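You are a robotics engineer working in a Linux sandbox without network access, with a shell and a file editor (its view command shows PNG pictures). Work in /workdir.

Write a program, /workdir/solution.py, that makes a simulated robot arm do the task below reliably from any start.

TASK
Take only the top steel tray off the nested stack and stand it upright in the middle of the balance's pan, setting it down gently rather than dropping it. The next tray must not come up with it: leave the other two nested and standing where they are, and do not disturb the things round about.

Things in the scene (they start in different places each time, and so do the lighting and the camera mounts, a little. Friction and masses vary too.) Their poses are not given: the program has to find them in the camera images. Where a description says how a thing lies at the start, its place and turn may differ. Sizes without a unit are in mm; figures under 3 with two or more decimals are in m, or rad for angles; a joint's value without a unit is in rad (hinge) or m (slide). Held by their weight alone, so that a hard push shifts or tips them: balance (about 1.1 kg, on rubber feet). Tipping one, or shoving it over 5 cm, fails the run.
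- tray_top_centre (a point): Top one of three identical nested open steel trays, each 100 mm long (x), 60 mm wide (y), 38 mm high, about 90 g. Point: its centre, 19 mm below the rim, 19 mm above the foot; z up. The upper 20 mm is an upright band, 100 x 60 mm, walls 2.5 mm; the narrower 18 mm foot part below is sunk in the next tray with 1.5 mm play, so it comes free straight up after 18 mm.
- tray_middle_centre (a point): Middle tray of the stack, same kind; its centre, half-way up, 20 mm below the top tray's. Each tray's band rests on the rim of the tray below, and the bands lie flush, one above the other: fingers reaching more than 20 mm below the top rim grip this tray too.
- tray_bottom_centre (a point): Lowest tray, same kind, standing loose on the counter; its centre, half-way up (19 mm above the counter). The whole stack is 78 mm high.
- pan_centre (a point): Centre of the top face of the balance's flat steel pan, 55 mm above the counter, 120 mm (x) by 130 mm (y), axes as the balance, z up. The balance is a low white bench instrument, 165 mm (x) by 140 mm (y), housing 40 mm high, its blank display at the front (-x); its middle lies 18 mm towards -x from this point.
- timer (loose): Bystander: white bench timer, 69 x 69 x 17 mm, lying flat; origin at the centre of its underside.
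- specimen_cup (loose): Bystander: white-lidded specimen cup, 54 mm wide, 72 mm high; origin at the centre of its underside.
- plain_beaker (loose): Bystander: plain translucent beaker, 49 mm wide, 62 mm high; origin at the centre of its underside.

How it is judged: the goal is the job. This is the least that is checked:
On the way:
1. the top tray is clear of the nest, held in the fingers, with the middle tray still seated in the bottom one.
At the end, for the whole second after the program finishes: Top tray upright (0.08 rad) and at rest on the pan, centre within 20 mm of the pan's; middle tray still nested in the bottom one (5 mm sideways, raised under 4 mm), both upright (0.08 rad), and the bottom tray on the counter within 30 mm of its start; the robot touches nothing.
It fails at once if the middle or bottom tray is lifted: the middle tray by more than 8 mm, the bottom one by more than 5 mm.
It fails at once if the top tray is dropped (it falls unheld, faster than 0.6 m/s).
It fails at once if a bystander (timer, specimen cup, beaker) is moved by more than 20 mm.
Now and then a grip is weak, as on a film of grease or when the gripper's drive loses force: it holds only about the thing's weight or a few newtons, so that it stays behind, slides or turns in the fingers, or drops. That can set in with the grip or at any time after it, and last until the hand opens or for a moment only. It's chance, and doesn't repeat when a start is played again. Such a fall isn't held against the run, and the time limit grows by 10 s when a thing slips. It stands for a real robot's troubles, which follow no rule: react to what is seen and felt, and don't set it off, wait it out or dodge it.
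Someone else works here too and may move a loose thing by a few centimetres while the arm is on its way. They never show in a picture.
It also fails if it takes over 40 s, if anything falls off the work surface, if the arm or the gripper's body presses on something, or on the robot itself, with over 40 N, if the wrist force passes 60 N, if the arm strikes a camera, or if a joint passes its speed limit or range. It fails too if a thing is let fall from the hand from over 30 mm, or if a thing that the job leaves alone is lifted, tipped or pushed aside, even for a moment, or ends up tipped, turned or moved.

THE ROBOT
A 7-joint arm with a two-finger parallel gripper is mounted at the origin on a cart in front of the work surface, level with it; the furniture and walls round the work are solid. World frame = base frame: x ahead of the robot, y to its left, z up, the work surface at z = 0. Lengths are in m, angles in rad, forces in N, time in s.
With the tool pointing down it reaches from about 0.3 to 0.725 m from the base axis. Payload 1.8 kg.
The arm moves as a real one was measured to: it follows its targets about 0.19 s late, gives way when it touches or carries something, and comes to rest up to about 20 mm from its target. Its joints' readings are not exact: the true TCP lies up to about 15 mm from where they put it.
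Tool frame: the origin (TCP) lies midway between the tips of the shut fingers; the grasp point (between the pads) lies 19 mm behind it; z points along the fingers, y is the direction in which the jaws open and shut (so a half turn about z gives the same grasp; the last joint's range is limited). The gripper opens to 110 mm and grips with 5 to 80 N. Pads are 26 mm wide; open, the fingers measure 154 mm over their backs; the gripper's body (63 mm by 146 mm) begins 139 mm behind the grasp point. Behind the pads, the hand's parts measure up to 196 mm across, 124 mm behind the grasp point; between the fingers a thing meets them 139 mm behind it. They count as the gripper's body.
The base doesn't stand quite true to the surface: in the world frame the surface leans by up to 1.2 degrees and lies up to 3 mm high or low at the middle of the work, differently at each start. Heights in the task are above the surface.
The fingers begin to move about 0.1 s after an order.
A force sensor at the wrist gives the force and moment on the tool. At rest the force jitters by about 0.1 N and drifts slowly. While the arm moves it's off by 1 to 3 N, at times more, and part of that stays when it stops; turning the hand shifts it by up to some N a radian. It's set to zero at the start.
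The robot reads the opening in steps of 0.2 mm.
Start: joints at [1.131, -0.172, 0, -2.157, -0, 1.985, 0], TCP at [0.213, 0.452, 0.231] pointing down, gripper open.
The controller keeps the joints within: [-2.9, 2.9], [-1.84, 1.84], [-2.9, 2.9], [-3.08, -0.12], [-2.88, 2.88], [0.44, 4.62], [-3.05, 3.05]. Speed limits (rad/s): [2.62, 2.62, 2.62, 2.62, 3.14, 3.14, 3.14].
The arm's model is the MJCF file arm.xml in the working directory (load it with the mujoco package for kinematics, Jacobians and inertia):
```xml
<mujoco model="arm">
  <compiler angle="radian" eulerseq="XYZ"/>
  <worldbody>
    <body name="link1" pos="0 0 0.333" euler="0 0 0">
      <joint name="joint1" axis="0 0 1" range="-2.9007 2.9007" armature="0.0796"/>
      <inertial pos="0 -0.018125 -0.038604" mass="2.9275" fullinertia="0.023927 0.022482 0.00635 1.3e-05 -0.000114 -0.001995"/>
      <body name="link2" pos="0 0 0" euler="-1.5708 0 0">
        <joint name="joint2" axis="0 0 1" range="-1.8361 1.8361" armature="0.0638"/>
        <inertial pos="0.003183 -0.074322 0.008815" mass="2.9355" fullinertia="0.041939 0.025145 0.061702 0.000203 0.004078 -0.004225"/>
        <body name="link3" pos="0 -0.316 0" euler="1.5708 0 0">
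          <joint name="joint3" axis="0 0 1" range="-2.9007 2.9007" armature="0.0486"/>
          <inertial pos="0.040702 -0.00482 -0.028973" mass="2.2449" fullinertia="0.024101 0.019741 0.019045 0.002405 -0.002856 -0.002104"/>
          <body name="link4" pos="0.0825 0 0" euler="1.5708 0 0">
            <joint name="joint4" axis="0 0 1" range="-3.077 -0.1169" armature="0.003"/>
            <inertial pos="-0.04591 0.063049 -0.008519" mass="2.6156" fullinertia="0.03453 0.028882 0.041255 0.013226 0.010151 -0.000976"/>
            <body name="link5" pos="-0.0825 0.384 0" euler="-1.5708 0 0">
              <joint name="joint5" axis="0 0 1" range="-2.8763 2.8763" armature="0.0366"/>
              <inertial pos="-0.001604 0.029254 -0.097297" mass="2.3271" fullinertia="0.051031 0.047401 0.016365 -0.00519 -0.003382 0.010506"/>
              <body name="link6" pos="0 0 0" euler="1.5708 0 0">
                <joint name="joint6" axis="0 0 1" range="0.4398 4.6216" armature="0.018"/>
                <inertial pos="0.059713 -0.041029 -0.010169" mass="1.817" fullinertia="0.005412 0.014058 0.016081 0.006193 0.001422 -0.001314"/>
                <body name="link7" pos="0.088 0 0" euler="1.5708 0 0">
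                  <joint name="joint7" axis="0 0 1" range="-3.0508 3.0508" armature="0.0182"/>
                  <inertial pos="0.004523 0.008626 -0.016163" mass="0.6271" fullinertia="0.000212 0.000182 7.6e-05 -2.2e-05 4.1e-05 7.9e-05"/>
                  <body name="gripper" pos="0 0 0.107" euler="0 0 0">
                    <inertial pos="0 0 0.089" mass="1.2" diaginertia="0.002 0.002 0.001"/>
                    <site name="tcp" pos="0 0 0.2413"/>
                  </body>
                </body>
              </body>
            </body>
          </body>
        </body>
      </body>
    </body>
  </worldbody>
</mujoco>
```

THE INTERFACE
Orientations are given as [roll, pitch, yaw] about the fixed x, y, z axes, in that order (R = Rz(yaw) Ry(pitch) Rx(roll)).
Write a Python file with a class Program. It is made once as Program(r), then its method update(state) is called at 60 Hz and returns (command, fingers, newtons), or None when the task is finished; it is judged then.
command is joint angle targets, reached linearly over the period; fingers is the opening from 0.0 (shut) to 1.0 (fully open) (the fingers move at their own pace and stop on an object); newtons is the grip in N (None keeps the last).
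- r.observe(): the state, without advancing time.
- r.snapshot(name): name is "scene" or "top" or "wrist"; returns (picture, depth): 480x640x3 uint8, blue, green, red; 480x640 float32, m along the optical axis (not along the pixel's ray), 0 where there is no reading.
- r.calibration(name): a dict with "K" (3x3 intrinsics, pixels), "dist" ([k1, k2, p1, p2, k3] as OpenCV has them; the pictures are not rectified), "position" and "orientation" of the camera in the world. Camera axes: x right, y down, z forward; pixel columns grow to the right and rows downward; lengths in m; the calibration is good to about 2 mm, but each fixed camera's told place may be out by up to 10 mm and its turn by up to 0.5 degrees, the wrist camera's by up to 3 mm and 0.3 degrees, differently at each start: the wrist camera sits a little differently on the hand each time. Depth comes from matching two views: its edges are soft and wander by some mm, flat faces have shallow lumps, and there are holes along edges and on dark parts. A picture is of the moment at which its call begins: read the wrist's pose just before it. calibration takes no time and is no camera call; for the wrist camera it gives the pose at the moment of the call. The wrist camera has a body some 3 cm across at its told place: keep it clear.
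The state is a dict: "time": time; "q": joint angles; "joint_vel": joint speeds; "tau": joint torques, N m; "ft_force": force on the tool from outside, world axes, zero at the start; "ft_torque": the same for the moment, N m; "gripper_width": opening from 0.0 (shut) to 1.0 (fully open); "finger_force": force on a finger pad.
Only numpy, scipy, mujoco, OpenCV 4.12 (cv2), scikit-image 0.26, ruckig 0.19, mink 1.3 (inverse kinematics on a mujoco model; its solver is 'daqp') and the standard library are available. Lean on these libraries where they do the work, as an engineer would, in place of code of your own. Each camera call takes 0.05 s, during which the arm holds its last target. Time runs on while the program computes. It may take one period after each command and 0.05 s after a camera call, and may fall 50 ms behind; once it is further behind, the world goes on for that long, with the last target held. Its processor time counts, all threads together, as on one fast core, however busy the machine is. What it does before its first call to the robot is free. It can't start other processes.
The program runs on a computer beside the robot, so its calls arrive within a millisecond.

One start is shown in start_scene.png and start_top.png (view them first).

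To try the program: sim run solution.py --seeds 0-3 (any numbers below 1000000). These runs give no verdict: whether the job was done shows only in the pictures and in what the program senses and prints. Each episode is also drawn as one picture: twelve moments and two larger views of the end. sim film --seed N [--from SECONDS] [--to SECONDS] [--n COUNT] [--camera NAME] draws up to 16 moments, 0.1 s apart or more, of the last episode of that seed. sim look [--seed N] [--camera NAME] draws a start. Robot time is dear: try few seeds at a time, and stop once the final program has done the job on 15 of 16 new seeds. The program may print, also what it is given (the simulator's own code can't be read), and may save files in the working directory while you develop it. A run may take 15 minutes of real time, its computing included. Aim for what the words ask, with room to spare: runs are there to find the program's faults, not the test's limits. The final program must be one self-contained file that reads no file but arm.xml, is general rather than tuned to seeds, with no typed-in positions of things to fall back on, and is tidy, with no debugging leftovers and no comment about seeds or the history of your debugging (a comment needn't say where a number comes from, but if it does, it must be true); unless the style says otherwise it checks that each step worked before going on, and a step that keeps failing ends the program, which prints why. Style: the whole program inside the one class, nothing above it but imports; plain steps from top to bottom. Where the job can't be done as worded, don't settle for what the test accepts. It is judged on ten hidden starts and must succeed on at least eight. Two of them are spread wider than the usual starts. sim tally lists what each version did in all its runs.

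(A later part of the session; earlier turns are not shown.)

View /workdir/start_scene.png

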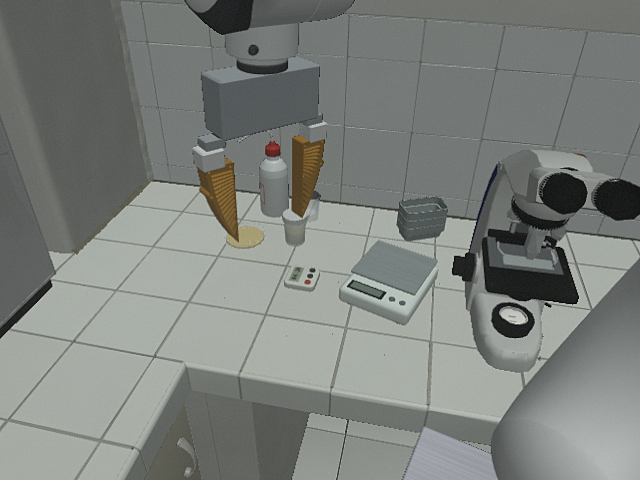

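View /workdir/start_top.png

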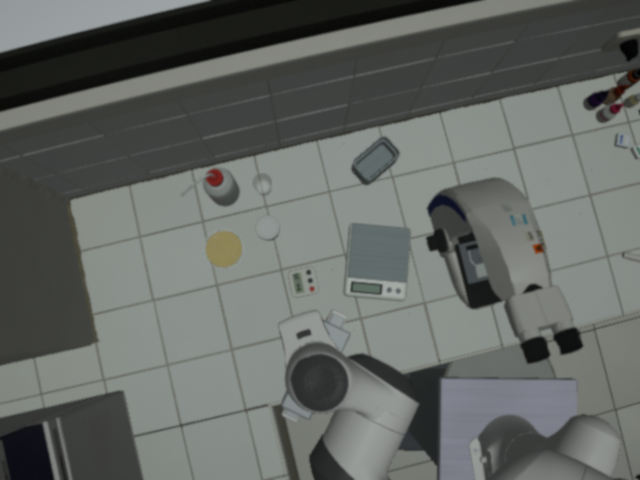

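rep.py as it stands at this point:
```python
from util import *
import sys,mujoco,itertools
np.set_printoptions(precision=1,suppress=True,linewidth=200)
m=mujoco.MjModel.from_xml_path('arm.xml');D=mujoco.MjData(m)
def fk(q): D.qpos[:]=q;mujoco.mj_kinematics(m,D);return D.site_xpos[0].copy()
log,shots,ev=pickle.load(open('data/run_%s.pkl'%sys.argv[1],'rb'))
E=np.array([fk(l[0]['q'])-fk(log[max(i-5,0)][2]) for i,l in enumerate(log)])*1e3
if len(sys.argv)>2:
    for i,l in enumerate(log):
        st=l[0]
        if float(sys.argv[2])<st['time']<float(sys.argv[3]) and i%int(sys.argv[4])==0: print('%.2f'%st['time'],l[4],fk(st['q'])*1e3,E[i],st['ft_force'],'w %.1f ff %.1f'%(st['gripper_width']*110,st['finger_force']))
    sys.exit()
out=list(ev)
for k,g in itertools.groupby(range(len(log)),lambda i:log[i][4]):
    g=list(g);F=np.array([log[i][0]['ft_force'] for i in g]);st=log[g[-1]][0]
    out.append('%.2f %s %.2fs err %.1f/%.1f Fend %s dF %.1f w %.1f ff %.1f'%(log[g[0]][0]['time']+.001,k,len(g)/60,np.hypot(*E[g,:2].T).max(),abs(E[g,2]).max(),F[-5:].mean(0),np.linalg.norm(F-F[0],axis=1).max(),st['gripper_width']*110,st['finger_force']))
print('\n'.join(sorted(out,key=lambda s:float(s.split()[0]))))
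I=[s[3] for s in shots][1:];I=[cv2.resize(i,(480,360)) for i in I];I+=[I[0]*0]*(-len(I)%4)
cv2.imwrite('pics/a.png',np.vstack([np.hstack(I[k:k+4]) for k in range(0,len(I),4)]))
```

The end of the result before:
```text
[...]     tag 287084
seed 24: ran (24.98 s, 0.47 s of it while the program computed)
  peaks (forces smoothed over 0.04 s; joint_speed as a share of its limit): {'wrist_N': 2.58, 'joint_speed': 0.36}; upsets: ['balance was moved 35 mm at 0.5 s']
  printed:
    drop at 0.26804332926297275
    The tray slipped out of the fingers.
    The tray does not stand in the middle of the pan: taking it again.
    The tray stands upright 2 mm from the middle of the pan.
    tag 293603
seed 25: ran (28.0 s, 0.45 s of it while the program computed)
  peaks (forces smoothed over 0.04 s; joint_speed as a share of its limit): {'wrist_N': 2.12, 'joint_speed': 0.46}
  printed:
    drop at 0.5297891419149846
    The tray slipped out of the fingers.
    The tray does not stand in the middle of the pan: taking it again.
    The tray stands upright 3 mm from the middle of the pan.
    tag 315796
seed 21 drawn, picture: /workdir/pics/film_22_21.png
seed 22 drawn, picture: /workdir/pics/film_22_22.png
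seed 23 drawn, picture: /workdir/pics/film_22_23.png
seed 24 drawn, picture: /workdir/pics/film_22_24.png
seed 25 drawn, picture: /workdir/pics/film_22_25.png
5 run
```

```bash
cd /workdir; python3 rep.py 302965 | grep -E "grasp|carry \[|grip|lift|set_down|fit" | cut -c1-170; echo; python3 rep.py 337979 | grep -E "grasp|carry \[|grip|lift|fit" | cut -c1-170;python3 rep.py 337979 5.8 7.6 3; for t in 293603 315796; do echo; python3 rep.py $t | grep -E "grasp|carry \[|lift/wait|fit" | cut -c1-170; done;  python3 rep.py 287084 | tail -32| cut -c1-170
```

View /workdir/pics/film_22_23.png

View /workdir/pics/film_22_24.png

View /workdir/pics/film_22_25.png

View /workdir/pics/film_17_20.png

```text
1.30 grasp [ 585.9  389.3   70.7 3124.5 -292.  -126.1] 0.1 1 shift [0. 0. 0.] room 40
3.80   fit (array([ 590.1,  395.7,   65.8,  -22.1,   15.3, 1338.7]), 'h 59.6', 'in tool', array([  -20.1,    -6.5,    76.4, -2870.8,   -28.4, -1476.4]))
3.80 grasp [ 589.9  395.8   73.2 3127.3 -308.  -228. ] 0.1 1 shift [5.9 4.2 0. ] room 40
4.78   fit (array([ 589.9,  396.5,   65.7,  -28.2,   11.9, 1348.1]), 'h 59.6', 'in tool', array([  -10.7,     0.7,    31.7, -2860.4,     2.9, -1582.6]))
5.81   fit (array([ 589.5,  397. ,   65.5,  -28.2,   13.3, 1349.2]), 'h 59.5', 'in tool', array([   -3. ,     0.1,     7.2, -2861.2,    -0.2, -1572. ]))
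5.81 grip 0.40s err 0.6/0.1 Fend [ 1.4 -0.5  0.3] dF 0.4 w 101.7 ff 0.0
6.26 grip/wait 0.35s err 0.6/0.0 Fend [ 1.2 -0.6  0.4] dF 0.4 w 97.4 ff 25.0
6.61 lift/move 0.35s err 0.9/2.8 Fend [ 1.2 -0.6 -0.6] dF 1.3 w 97.4 ff 25.0
6.96 lift/wait 0.35s err 1.0/3.0 Fend [ 1.3 -0.5 -0.5] dF 0.8 w 97.4 ff 25.0
7.31 lift/move 1.40s err 1.6/2.0 Fend [ 1.1 -0.6  0.6] dF 1.5 w 97.4 ff 25.0
8.71 lift/wait 0.15s err 0.6/2.0 Fend [ 1.1 -0.7 -0.6] dF 1.3 w 97.4 ff 25.0
8.86   fit (array([ 588.6,  396.4,  116.8,  -29.5,   13.4, 1351.1]), 'h 110.8', 'in tool', array([   -2.9,     0.2,     7.1, -2860.6,     1.1, -1574.1]))
8.86 carry [ 294.7  303.3  115.1 3128.3 -309.  -219.3] 1
11.14   fit (array([ 292.5,  302.1,  107.4,  -26.5,   11.9, 1350.4]), 'h 107.0', 'in tool', array([   -2.9,     0.2,     7. , -2859.6,    -0.1, -1573.4]))
11.14 carry [ 283.8  329.2  116.7 3134.7 -305.5 -220.8] 1
11.96   fit (array([ 283.5,  329.5,  109.4,  -30.2,    8. , 1355.9]), 'h 107.2', 'in tool', array([   -2.9,     0.1,     7. , -2861.9,     0.6, -1577.4]))
11.96 set_down/move 0.58s err 1.2/1.9 Fend [ 0.8 -0.5 -2.1] dF 2.1 w 97.4 ff 25.0
12.59 set_down/settle/wait 0.12s err 0.7/1.2 Fend [ 1.2 -0.6 -0.7] dF 1.2 w 97.4 ff 25.0
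12.71 set_down/move 0.77s err 0.8/1.1 Fend [ 1.2 -0.4 -0.3] dF 1.1 w 97.4 ff 25.0
13.48 set_down/wait 0.15s err 0.7/1.2 Fend [ 0.8 -0.2  1.6] dF 3.7 w 97.4 ff 25.0
15.28   fit (array([ 284.6,  330.8,   77.5,  -24.1,    4.3, 1336.8]), 'h 74.9', 'in tool', array([  -21.8,    -2.2,    71. , -2859. ,     0.6, -1560.5]))

1.30 grasp [ 432.1  314.2   83.1 3150.2   -9.2 2618. ] 0.06 1 shift [0. 0. 0.] room 40
3.35   fit (array([ 431.8,  299.3,   64.2,   13.2,    4.9, 2731. ]), 'h 59.7', 'in tool', array([   -6.4,   -11.5,    93.2, -3137.9,   -15.7,  -108.2]))
3.35 grasp [ 431.8  299.4   69.2 3158.8    4.3 2731.1] 0.06 1 shift [  7.3 -16.5   0. ] room 40
4.46   fit (array([ 430.2,  300.7,   63.9,   12.1,    3.3, 2735.1]), 'h 59.6', 'in tool', array([   1.5,   -0.6,   31.3, 3139.9,   -2.8,   -4.5]))
5.54   fit (array([ 429.9,  301.1,   63.9,   18.1,    3.7, 2748.2]), 'h 59.6', 'in tool', array([    0.5,    -0. ,     4.8, -3139.3,    -2. ,   -11.9]))
5.54 grip 0.40s err 0.2/0.2 Fend [-0.4  0.2  0.2] dF 0.4 w 66.6 ff 0.0
6.04 grip/wait 0.35s err 0.2/0.2 Fend [-0.5  0.1  0.7] dF 1.1 w 57.6 ff 25.0
6.39 lift/move 0.35s err 0.4/2.4 Fend [-0.6 -0.  -0.7] dF 2.1 w 57.6 ff 25.0
6.74 lift/wait 0.35s err 0.6/2.4 Fend [-0.4  0.1 -1. ] dF 1.1 w 57.6 ff 25.0
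7.09 lift/move 0.35s err 1.1/0.6 Fend [ 0.1 -0.2 -0.9] dF 1.1 w 57.6 ff 25.0
9.01   fit (array([ 430.8,  298.2,   64.2,   19.4,    4.6, 2740.9]), 'h 59.6', 'in tool', array([   -1.4,     0.5,    90.5, -3140.2,    -0.6,    -5.9]))
9.01 grasp [ 430.9  298.3   72.2 3158.9    3.7 2741. ] 0.06 1 shift [  7.3 -16.5   0. ] room 40
9.57   fit (array([ 430.7,  298.5,   64.1,   18.8,    3.9, 2733.7]), 'h 59.7', 'in tool', array([    0.2,    -0.5,    83.3, -3141.4,    -0.3,     4.2]))
9.57 grasp [ 430.7  298.6   72.1 3158.8    3.9 2733.7] 0.06 1 shift [ 10.6 -18.4   0. ] room 40
10.51   fit (array([ 429.6,  299.5,   64. ,   22.2,    3.2, 2739.1]), 'h 59.6', 'in tool', array([    1.7,    -0.1,    33.3, -3136.1,     0.1,    -3.3]))
11.54   fit (array([ 428.9,  300. ,   63.9,   20.6,    2.3, 2743.6]), 'h 59.6', 'in tool', array([    0.9,     0. ,     8. , -3137.4,     0.5,    -5.6]))
11.54 grip 0.40s err 0.2/0.1 Fend [-0.1  0.3  0.1] dF 0.4 w 66.6 ff 0.0
12.04 grip/wait 0.35s err 0.3/0.1 Fend [-0.   0.2  0.1] dF 0.4 w 57.6 ff 25.0
12.39 lift/move 0.35s err 0.4/2.4 Fend [-0.4  0.4 -0.9] dF 1.2 w 57.6 ff 25.0
12.74 lift/wait 0.35s err 0.4/2.4 Fend [-0.3  0.3 -0.8] dF 0.4 w 57.6 ff 25.0
13.09 lift/move 1.40s err 0.6/1.8 Fend [-0.2  0.3 -0.1] dF 1.6 w 57.6 ff 25.0
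14.49 lift/wait 0.15s err 0.2/1.7 Fend [-0.1  0.3 -0.9] dF 1.2 w 57.6 ff 25.0
14.64   fit (array([ 428.7,  299.6,  114.8,   16.5,    2.8, 2742.4]), 'h 110.5', 'in tool', array([   0.8,   -0.3,    8. , 3141. ,    1.4,   -4.4]))
14.64 carry [ 530.9  434.3  116.7 3158.6    4.1 2739.2] 1
17.29   fit (array([ 433.5,  299. ,   44.1,   32.1,    7.2, 2730.8]), 'h 39.5', 'in tool', array([   38. ,  -160.4,   111.9, -3128. ,    -0.4,     9.3]))
17.29   fit (array([ 433.5,  299.1,   44.1,   24.3,    6.5, 2729.7]), 'h 39.5', 'in tool', array([   38.1,  -160.4,   111.9, -3135.8,     0.3,    10.4]))
17.29   fit (array([ 517.7,  423.2,   77.3,   11.3,   10.4, 2728.1]), 'h 74.9', 'in tool', array([   8.8,  -13.8,   76.2, 3134.3,   -3.6,   12. ]))
17.54 grasp [ 517.7  423.4   85.3 3158.6    8.6 2728.2] 0.06 1 shift [ 10.6 -18.4   0. ] room 40
18.19   fit (array([ 517.9,  422.9,   77.4,   13. ,   10.1, 2743.3]), 'h 74.8', 'in tool', array([  -0.6,   -0.5,   83.7, 3137.6,   -2.7,  -15.4]))
18.19 grasp [ 517.9  423.1   85.4 3158.5    8.  2743.4] 0.06 1 shift [ 10.6 -18.4   0. ] room 40
19.18   fit (array([ 516.5,  423.9,   77.3,   20.6,    4.4, 2746.4]), 'h 74.9', 'in tool', array([    1.6,    -0.3,    33.5, -3136.8,     3.2,    -6.4]))
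20.21   fit (array([ 516.1,  424.4,   77.2,   16.1,   10. , 2743.3]), 'h 74.9', 'in tool', array([    0.5,    -0. ,     8. , -3141.2,    -2.9,     2.1]))
20.21 grip 0.40s err 0.3/0.1 Fend [-0.4 -0.2  0.2] dF 0.4 w 66.6 ff 0.0
20.66 grip/wait 0.35s err 0.3/0.1 Fend [-0.3 -0.2  0.4] dF 0.5 w 59.2 ff 3.6
22.51   fit (array([ 517.4,  422.8,   77.4,   16.2,    8.6, 2744.8]), 'h 74.9', 'in tool', array([  -1.1,    1.4,   75.1, 3140.2,   -1.4,    1.5]))
22.61 grasp [ 517.4  422.9   85.4 3158.2    7.5 2744.9] 0.06 1 shift [ 10.6 -18.4   0. ] room 40
23.19   fit (array([ 517.7,  422.4,   77.3,   22.3,    9.5, 2734.6]), 'h 74.8', 'in tool', array([   -0.5,    -0.5,    83. , -3135.9,    -1.6,    11.5]))
23.19 grasp [ 517.7  422.5   85.3 3158.4    8.1 2734.7] 0.06 1 shift [ 10.6 -18.4   0. ] room 40
24.21   fit (array([ 516.4,  423.4,   77.3,   17.3,   10.9, 2740.8]), 'h 74.8', 'in tool', array([    1.7,    -0.1,    33.2, -3140.5,    -3.7,    -3.4]))
25.30   fit (array([ 515.8,  423.9,   77.3,   19. ,    8.7, 2744.6]), 'h 75.0', 'in tool', array([    0.6,    -0.1,     8. , -3138.3,    -1.8,    -5.4]))
25.30 grip 0.40s err 0.4/0.1 Fend [-0.5 -0.1  0.3] dF 0.4 w 66.6 ff 0.0
25.75 grip/wait 0.35s err 0.4/0.1 Fend [-0.5 -0.   0.4] dF 0.7 w 56.7 ff 25.0
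26.10 lift/move 0.35s err 0.5/3.0 Fend [-0.5 -0.  -0.7] dF 1.4 w 56.7 ff 25.0
26.45 lift/wait 0.35s err 0.4/3.2 Fend [-0.5 -0.  -1.1] dF 1.1 w 56.7 ff 25.0
26.80 lift/move 1.25s err 0.4/1.7 Fend [-0.9  0.4 -0.3] dF 2.0 w 56.7 ff 25.0
28.05 lift/wait 0.15s err 0.1/0.8 Fend [-0.4  0.1 -1.1] dF 1.3 w 56.7 ff 25.0
28.20   fit (array([ 515.6,  423.7,  112. ,   18.6,    8.4, 2738.7]), 'h 109.6', 'in tool', array([    0.6,    -0.5,     8.1, -3139.1,    -1. ,     1.2]))
28.20 carry [ 530.7  434.5  117.3 3155.6    6.  2740.9] 1
28.87   fit (array([ 530.7,  433.8,  109.4,   16. ,    9.5, 2742.6]), 'h 107.2', 'in tool', array([    0.6,    -0.6,     8.1, -3140.8,    -1.5,    -1.6]))
32.07   fit (array([ 537. ,  419.7,   77.1,   14.9,   11.1, 2747.4]), 'h 74.9', 'in tool', array([  -1. ,    1.3,   76. , 3138.8,   -4.3,   -5.3]))
5.83 grip [430.4 300.9  68.7] [ 0.2  0.1 -0.2] [-0.4  0.3  0.2] w 79.4 ff 0.0
5.88 grip [430.4 300.9  68.7] [ 0.2  0.1 -0.2] [-0.3  0.2  0. ] w 76.5 ff 0.0
5.92 grip [430.4 300.9  68.7] [ 0.2  0.1 -0.2] [-0.2  0.1  0.1] w 73.3 ff 0.0
5.97 grip [430.4 300.9  68.7] [ 0.2  0.1 -0.2] [-0.4  0.3 -0.1] w 70.0 ff 0.0
6.03 grip [430.4 300.9  68.7] [ 0.2  0.1 -0.2] [-0.2  0.1  0.2] w 66.6 ff 0.0
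6.08 grip/wait [430.4 300.9  68.7] [ 0.2  0.1 -0.2] [-0.2  0.2  0.2] w 63.2 ff 0.0
6.12 grip/wait [430.4 300.9  68.7] [ 0.2  0.1 -0.2] [0.2 0.4 0.5] w 59.8 ff 0.1
6.17 grip/wait [430.4 300.9  68.7] [ 0.2  0.1 -0.2] [-0.6  0.3  0.6] w 57.6 ff 25.0
6.22 grip/wait [430.3 300.9  68.7] [ 0.1  0.1 -0.2] [-0.4 -0.   0.6] w 57.6 ff 25.0
6.28 grip/wait [430.4 300.9  68.7] [ 0.2  0.1 -0.2] [-0.5  0.1  0.8] w 57.6 ff 25.0
6.33 grip/wait [430.3 300.9  68.7] [ 0.1  0.1 -0.2] [-0.6  0.   0.6] w 57.6 ff 25.0
6.38 grip/wait [430.3 300.9  68.7] [ 0.1  0.1 -0.2] [-0.4  0.2  0.6] w 57.6 ff 25.0
6.42 lift/move [430.4 300.9  68.7] [ 0.2  0.1 -0.2] [-0.5  0.2  0.6] w 57.6 ff 25.0
6.47 lift/move [430.3 300.9  68.7] [ 0.1  0.1 -0.2] [-0.4  0.1  0.6] w 57.6 ff 25.0
6.53 lift/move [430.4 300.9  68.7] [ 0.2  0.1 -0.4] [-0.4  0.2  0.5] w 57.6 ff 25.0
6.58 lift/move [430.4 301.   68.9] [ 0.2  0.2 -0.9] [-0.5  0.3 -1.3] w 57.6 ff 25.0
6.62 lift/move [430.5 301.1  69.4] [ 0.3  0.2 -1.5] [-0.7  0.3 -1. ] w 57.6 ff 25.0
6.67 lift/move [430.5 301.1  69.8] [ 0.3  0.2 -2. ] [-0.7 -0.  -0.8] w 57.6 ff 25.0
6.72 lift/move [430.3 301.   70.2] [ 0.1  0.1 -2.4] [-0.7  0.1 -0.5] w 57.6 ff 25.0
6.78 lift/wait [430.  300.8  70.5] [-0.2 -0.1 -2.4] [-0.9  0.2 -0.7] w 57.6 ff 25.0
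6.83 lift/wait [429.8 300.6  70.5] [-0.4 -0.2 -2.4] [-0.7  0.2 -1.2] w 57.6 ff 25.0
6.88 lift/wait [429.7 300.6  70.7] [-0.5 -0.3 -2.2] [-0.4  0.3 -0.9] w 57.6 ff 25.0
6.92 lift/wait [429.8 300.6  71.1] [-0.4 -0.2 -1.8] [-0.6  0.3 -1.2] w 57.6 ff 25.0
6.97 lift/wait [429.9 300.7  71.5] [-0.3 -0.2 -1.4] [-0.6  0.3 -1.1] w 57.6 ff 25.0
7.03 lift/wait [430.  300.7  71.9] [-0.2 -0.1 -1. ] [-0.1  0.3 -1. ] w 57.6 ff 25.0
7.08 lift/wait [430.  300.8  72.3] [-0.2 -0.1 -0.6] [-0.6 -0.2 -1.1] w 57.6 ff 25.0
7.12 lift/move [430.  300.7  72.4] [-0.2 -0.1 -0.5] [-0.2  0.  -0.9] w 57.6 ff 25.0
7.17 lift/move [430.  300.7  72.5] [-0.3 -0.1 -0.4] [-0.3  0.2 -0.8] w 57.6 ff 25.0
7.22 lift/move [429.9 300.6  72.5] [-0.3 -0.2 -0.2] [-0.3 -0.1 -0.9] w 57.6 ff 25.0
7.28 lift/move [429.8 300.6  72.2] [-0.4 -0.3  0.2] [ 0.1 -0.2 -0.8] w 57.6 ff 25.0
7.33 lift/move [429.5 300.4  71.5] [-0.7 -0.5  0.5] [ 0.1 -0.1 -1.2] w 57.6 ff 25.0
7.38 lift/move [429.3 300.2  70.6] [-0.9 -0.7  0.6] [-0.  -0.5 -0.5] w 57.6 ff 25.0
7.42 lift/move [429.4 300.2  69.7] [-0.8 -0.6  0.5] [ 0.1 -0.1 -0.9] w 57.6 ff 25.0
7.47 withdraw [429.6 300.4  69.2] [-0.6 -0.4  0.3] [-0.1 -0.  -1.5] w 57.6 ff 25.0
7.53 withdraw [429.8 300.5  68.9] [-0.4 -0.3  0. ] [ 0.1  0.  -0.9] w 57.6 ff 25.0
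7.58 withdraw [429.8 300.5  68.8] [-0.4 -0.3 -0.1] [ 0.  -0.2 -0.2] w 58.3 ff 11.6

1.30 grasp [ 482.   319.8   62.5 3147.5  -20.8  785.3] 0.06 1 shift [0. 0. 0.] room 40
3.54   fit (array([493.3, 302.4,  60.6, -12.8, -15.8, 893.5]), 'h 59.7', 'in tool', array([  -4.4,   19.3,   76.2, 3125.6,   -5. , -107.9]))
3.54 grasp [ 493.2  302.4   65.6 3125.8  -19.6  893.6] 0.06 1 shift [0. 0. 0.] room 40
4.53   fit (array([492.8, 303.4,  60. , -21.8, -17.6, 891.2]), 'h 59.5', 'in tool', array([  -1.4,   -0.6,   31.5, 3131.4,   -6.1,    1.9]))
5.56   fit (array([492.5, 304. ,  59.9, -15.3, -17.5, 897.1]), 'h 59.5', 'in tool', array([   0. ,   -0.6,    4.9, 3139.5,   -2.3,   -4.1]))
6.76 lift/wait 0.35s err 0.4/2.3 Fend [-0.2  0.3 -0.7] dF 1.0 w 57.6 ff 25.0
8.51 lift/wait 0.15s err 0.2/1.8 Fend [-0.2  0.3 -0.9] dF 1.4 w 57.6 ff 25.0
8.66   fit (array([491.9, 303.6, 111.2, -15.7, -20.1, 895.2]), 'h 110.8', 'in tool', array([   0.1,   -0.4,    4.9, 3140.9,    0.5,   -3.9]))
8.66 carry [ 254.1  357.5  107.1 3128.   -18.7  891.5] 1
11.74   fit (array([ 382.6,  326.6,   20.3,  -29.6,  -15. , 1358.7]), 'h 19.6', 'in tool', array([  34.8,   72.8,  126.7, 3132.9,    7.9, -469.6]))
11.74 grasp [ 382.5  326.6   25.3 3156.9  -22.6 -212.3] 0.1 1 shift [0. 0. 0.] room 40
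13.45   fit (array([ 382.3,  327.7,   19. ,  -18.6,  -13.2, 1356.1]), 'h 19.7', 'in tool', array([   -1.3,    -1.4,    81. , -3135.6,    -0.3, -1569.8]))
13.45 grasp [ 382.2  327.7   24.  3155.4  -23.6 -214.8] 0.1 1 shift [0. 0. 0.] room 40
14.45   fit (array([ 381.4,  328.3,   18.7,  -14.2,  -16.5, 1357.3]), 'h 19.5', 'in tool', array([   -2. ,     0.6,    30.6, -3132. ,     1.5, -1572.1]))
15.53   fit (array([ 380.9,  328.8,   18.6,  -11.1,  -16.1, 1359.9]), 'h 19.5', 'in tool', array([   -1. ,    -0.2,     4.9, -3130.7,     2.1, -1573.6]))
16.74 lift/wait 0.35s err 0.6/1.7 Fend [ 0.4  0.6 -0.7] dF 1.0 w 97.4 ff 25.0
18.79 lift/wait 0.15s err 1.0/0.5 Fend [ 0.6  0.3 -0.8] dF 0.8 w 97.4 ff 25.0
18.94   fit (array([ 379.3,  328.1,  108.6,  -15.1,  -13.8, 1360.3]), 'h 109.6', 'in tool', array([   -0.9,    -0.4,     4.9, -3135.4,     0.9, -1575.6]))
18.94 carry [ 254.6  357.3  108.4 3155.1  -26.8 -213.6] 1
20.21   fit (array([ 252. ,  358.3,  103.9,  -17.1,  -17.1, 1357.4]), 'h 107.5', 'in tool', array([   -0.8,    -0.4,     4.9, -3136.2,     1.6, -1572.2]))
23.49   fit (array([ 268.8,  344.5,   73.2,  -15.2,  -17.5, 1355.7]), 'h 74.9', 'in tool', array([   -1.6,    -0.7,    74.7, -3125.6,     4.4, -1568.7]))

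1.30 grasp [ 372.1  331.1   60.1 3132.6   18.6   -0.1] 0.06 1 shift [0. 0. 0.] room 40
3.27   fit (array([387.9, 329.7,  63.1, -14.2,  -0.1, -66.8]), 'h 59.5', 'in tool', array([  14.8,   -0.5,   71.6, 3139.6,   16.2,   65.2]))
3.27 grasp [ 387.9  329.8   68.1 3128.3   -0.5  -66.8] 0.06 1 shift [0. 0. 0.] room 40
4.27   fit (array([387.3, 330.7,  62.7, -15. ,   2.1, -59.4]), 'h 59.5', 'in tool', array([  -1. ,    1. ,   31.7, 3134.5,   -1.7,   -9.9]))
5.30   fit (array([386.8, 331.1,  62.6, -16. ,   2.5, -60.6]), 'h 59.5', 'in tool', array([  -0.8,   -0.3,    4.9, 3137.7,   -2.3,   -3.4]))
6.45 lift/wait 0.35s err 0.5/2.0 Fend [-0.6  0.1 -0.5] dF 0.8 w 57.6 ff 25.0
8.20 lift/wait 0.15s err 0.2/1.7 Fend [-0.1  0.6 -0.1] dF 1.0 w 57.6 ff 25.0
8.35   fit (array([386.6, 331.2, 113.7, -12. ,   2. , -56.6]), 'h 110.6', 'in tool', array([   -0.8,    -0.5,     5. , -3140.6,    -2.8,    -2.8]))
8.35 carry [ 532.8  458.6  113.4 3128.1   -2.5  -59.4] 1
11.07   fit (array([ 371.9,  410.2,   21. ,   13.1,    2.2, 2995.3]), 'h 19.5', 'in tool', array([ -158.4,    56.1,   132.2,  3141.2,     1.9, -3054.5]))
11.07 grasp [ 371.9  410.3   26.  3135.1   16.1 1424.4] 0.1 1 shift [0. 0. 0.] room 40
13.07   fit None
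14.69   fit (array([ 369.7,  411.2,   23.1,   14.6,    2.3, 2969. ]), 'h 19.6', 'in tool', array([    2.8,    -1.3,   129.3,  3138.9,     2.5, -1542.4]))
14.69 grasp [ 369.7  411.3   28.1 3140.8   13.  1398.2] 0.1 1 shift [0. 0. 0.] room 40
15.68   fit (array([ 368.8,  412.2,   22.9,   19.8,    2.2, 2981.6]), 'h 19.6', 'in tool', array([    1.2,    -2.8,    79.3, -3136.8,     2.6, -1580.2]))
15.68 grasp [ 368.8  412.3   27.9 3141.8   12.5 1410.8] 0.1 1 shift [0. 0. 0.] room 40
16.68   fit (array([ 367.7,  413.1,   22.8,   16.7,   -3. , 2983.2]), 'h 19.7', 'in tool', array([    0.4,    -2.2,    30.4, -3138.6,     6.1, -1574. ]))
17.77   fit (array([ 367.5,  413.4,   22.5,   17.2,   -4.1, 2982.3]), 'h 19.5', 'in tool', array([    0.3,    -0.6,     5.1, -3136.9,     3.7, -1570.3]))
18.97 lift/wait 0.35s err 0.4/2.1 Fend [-0.4 -0.  -0. ] dF 0.6 w 97.4 ff 25.0
21.02 lift/wait 0.15s err 0.9/0.5 Fend [-0.2  0.2 -0.4] dF 1.0 w 97.4 ff 25.0
21.17   fit (array([ 366.9,  413.1,  112.6,   14.1,   -2.7, 2984.3]), 'h 109.5', 'in tool', array([    0.3,    -0.4,     5.1, -3140.5,     0.7, -1571.8]))
21.17 carry [ 532.3  458.7  113.9 3142.8   11.7 1412.4] 1
22.63   fit (array([ 533.1,  459.5,  108.1,   17.5,   -5.3, 2986. ]), 'h 106.3', 'in tool', array([    0.2,    -0.5,     5.1, -3136.3,     2.2, -1573.2]))
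26.55   fit (array([ 554.6,  452.6,   75.9,   25.4,    2.9, 2978.7]), 'h 74.8', 'in tool', array([    0.7,     1. ,    76. , -3128.5,     1.2, -1566.9]))
11.09   match 0.18 [651.2 365.3] 0.00
11.09   match 0.20 [658.2 361.3] 0.26
11.09   fit (array([ 404.2,  388.1,   40.7,    7.2,   36.6, 2586. ]), 'h 39.7', 'in tool', array([  144.4,   -50.5,   114.8, -3137.4,    -4. ,    -0.9]))
11.09   fit (array([ 404.3,  388.2,   40.7,    4.2,   35.8, 2590. ]), 'h 39.7', 'in tool', array([  144.4,   -50.4,   114.8, -3140.5,    -3.3,    -4.9]))
11.09   fit None
11.09   fit None
11.09 find_tray_again/move 0.75s err 0.7/3.3 Fend [-1.6  1.2  1.1] dF 1.9 w 81.9 ff 0.0
12.08 find_tray_again/settle/wait 0.12s err 0.3/2.4 Fend [-1.6  1.3 -0.1] dF 0.7 w 81.9 ff 0.0
12.19   match 0.46 [529.7 416.3] 1.31
12.19   match 0.26 [516.2 344.3] 2.88
12.19   match 0.80 [403.2 387.3] 2.49
12.19   match 0.79 [404.6 388.1] 2.62
12.19   match 0.15 [664.9 367.9] 0.00
12.19   match 0.17 [642.2 365.9] 2.88
12.19   fit (array([ 405.7,  386.6,   40.7,   14. ,   36.1, 2585.8]), 'h 39.8', 'in tool', array([  143.4,   -50.6,   164.9, -3130.5,    -3.9,    -0.3]))
12.19   fit (array([ 405.7,  386.6,   40.7,   16.1,   36.9, 2582.5]), 'h 39.8', 'in tool', array([  143.4,   -50.7,   164.9, -3128.3,    -4.8,     3. ]))
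12.19   fit None
12.19   fit None
12.19 find_tray_again/move 0.75s err 0.8/2.4 Fend [-1.8  1.4  1. ] dF 1.7 w 81.9 ff 0.0
13.21 find_tray_again/settle/wait 0.12s err 0.6/1.7 Fend [-1.6  1.   0.1] dF 0.8 w 81.9 ff 0.0
13.33 find_tray_again/settle 0.03s err 0.7/0.2 Fend [-1.5  1.1  0.2] dF 0.6 w 81.9 ff 0.0
13.36   match 0.45 [529.7 416.3] 1.31
13.36   match 0.23 [511.7 344.3] 2.88
13.36   match 0.79 [405.9 385.5] 2.49
13.36   match 0.73 [405.2 386.3] 2.49
13.36   match 0.18 [644.8 374.7] 2.62
13.36   match 0.20 [643.2 371.9] 2.75
13.36   fit (array([ 406.9,  385.7,   40.8,   16.2,   32.6, 2576. ]), 'h 39.8', 'in tool', array([  143.2,   -49.8,   213.1, -3130.1,    -1.2,     9.7]))
13.36   fit (array([ 407. ,  385.7,   40.7,    8.4,   33.3, 2578.7]), 'h 39.7', 'in tool', array([  143.1,   -49.7,   213.2, -3138. ,    -1.9,     7. ]))
13.36   fit None
13.36   fit None
13.36 find_tray_again/move 0.75s err 1.1/3.3 Fend [-1.8  1.1  0.9] dF 2.3 w 81.9 ff 0.0
```

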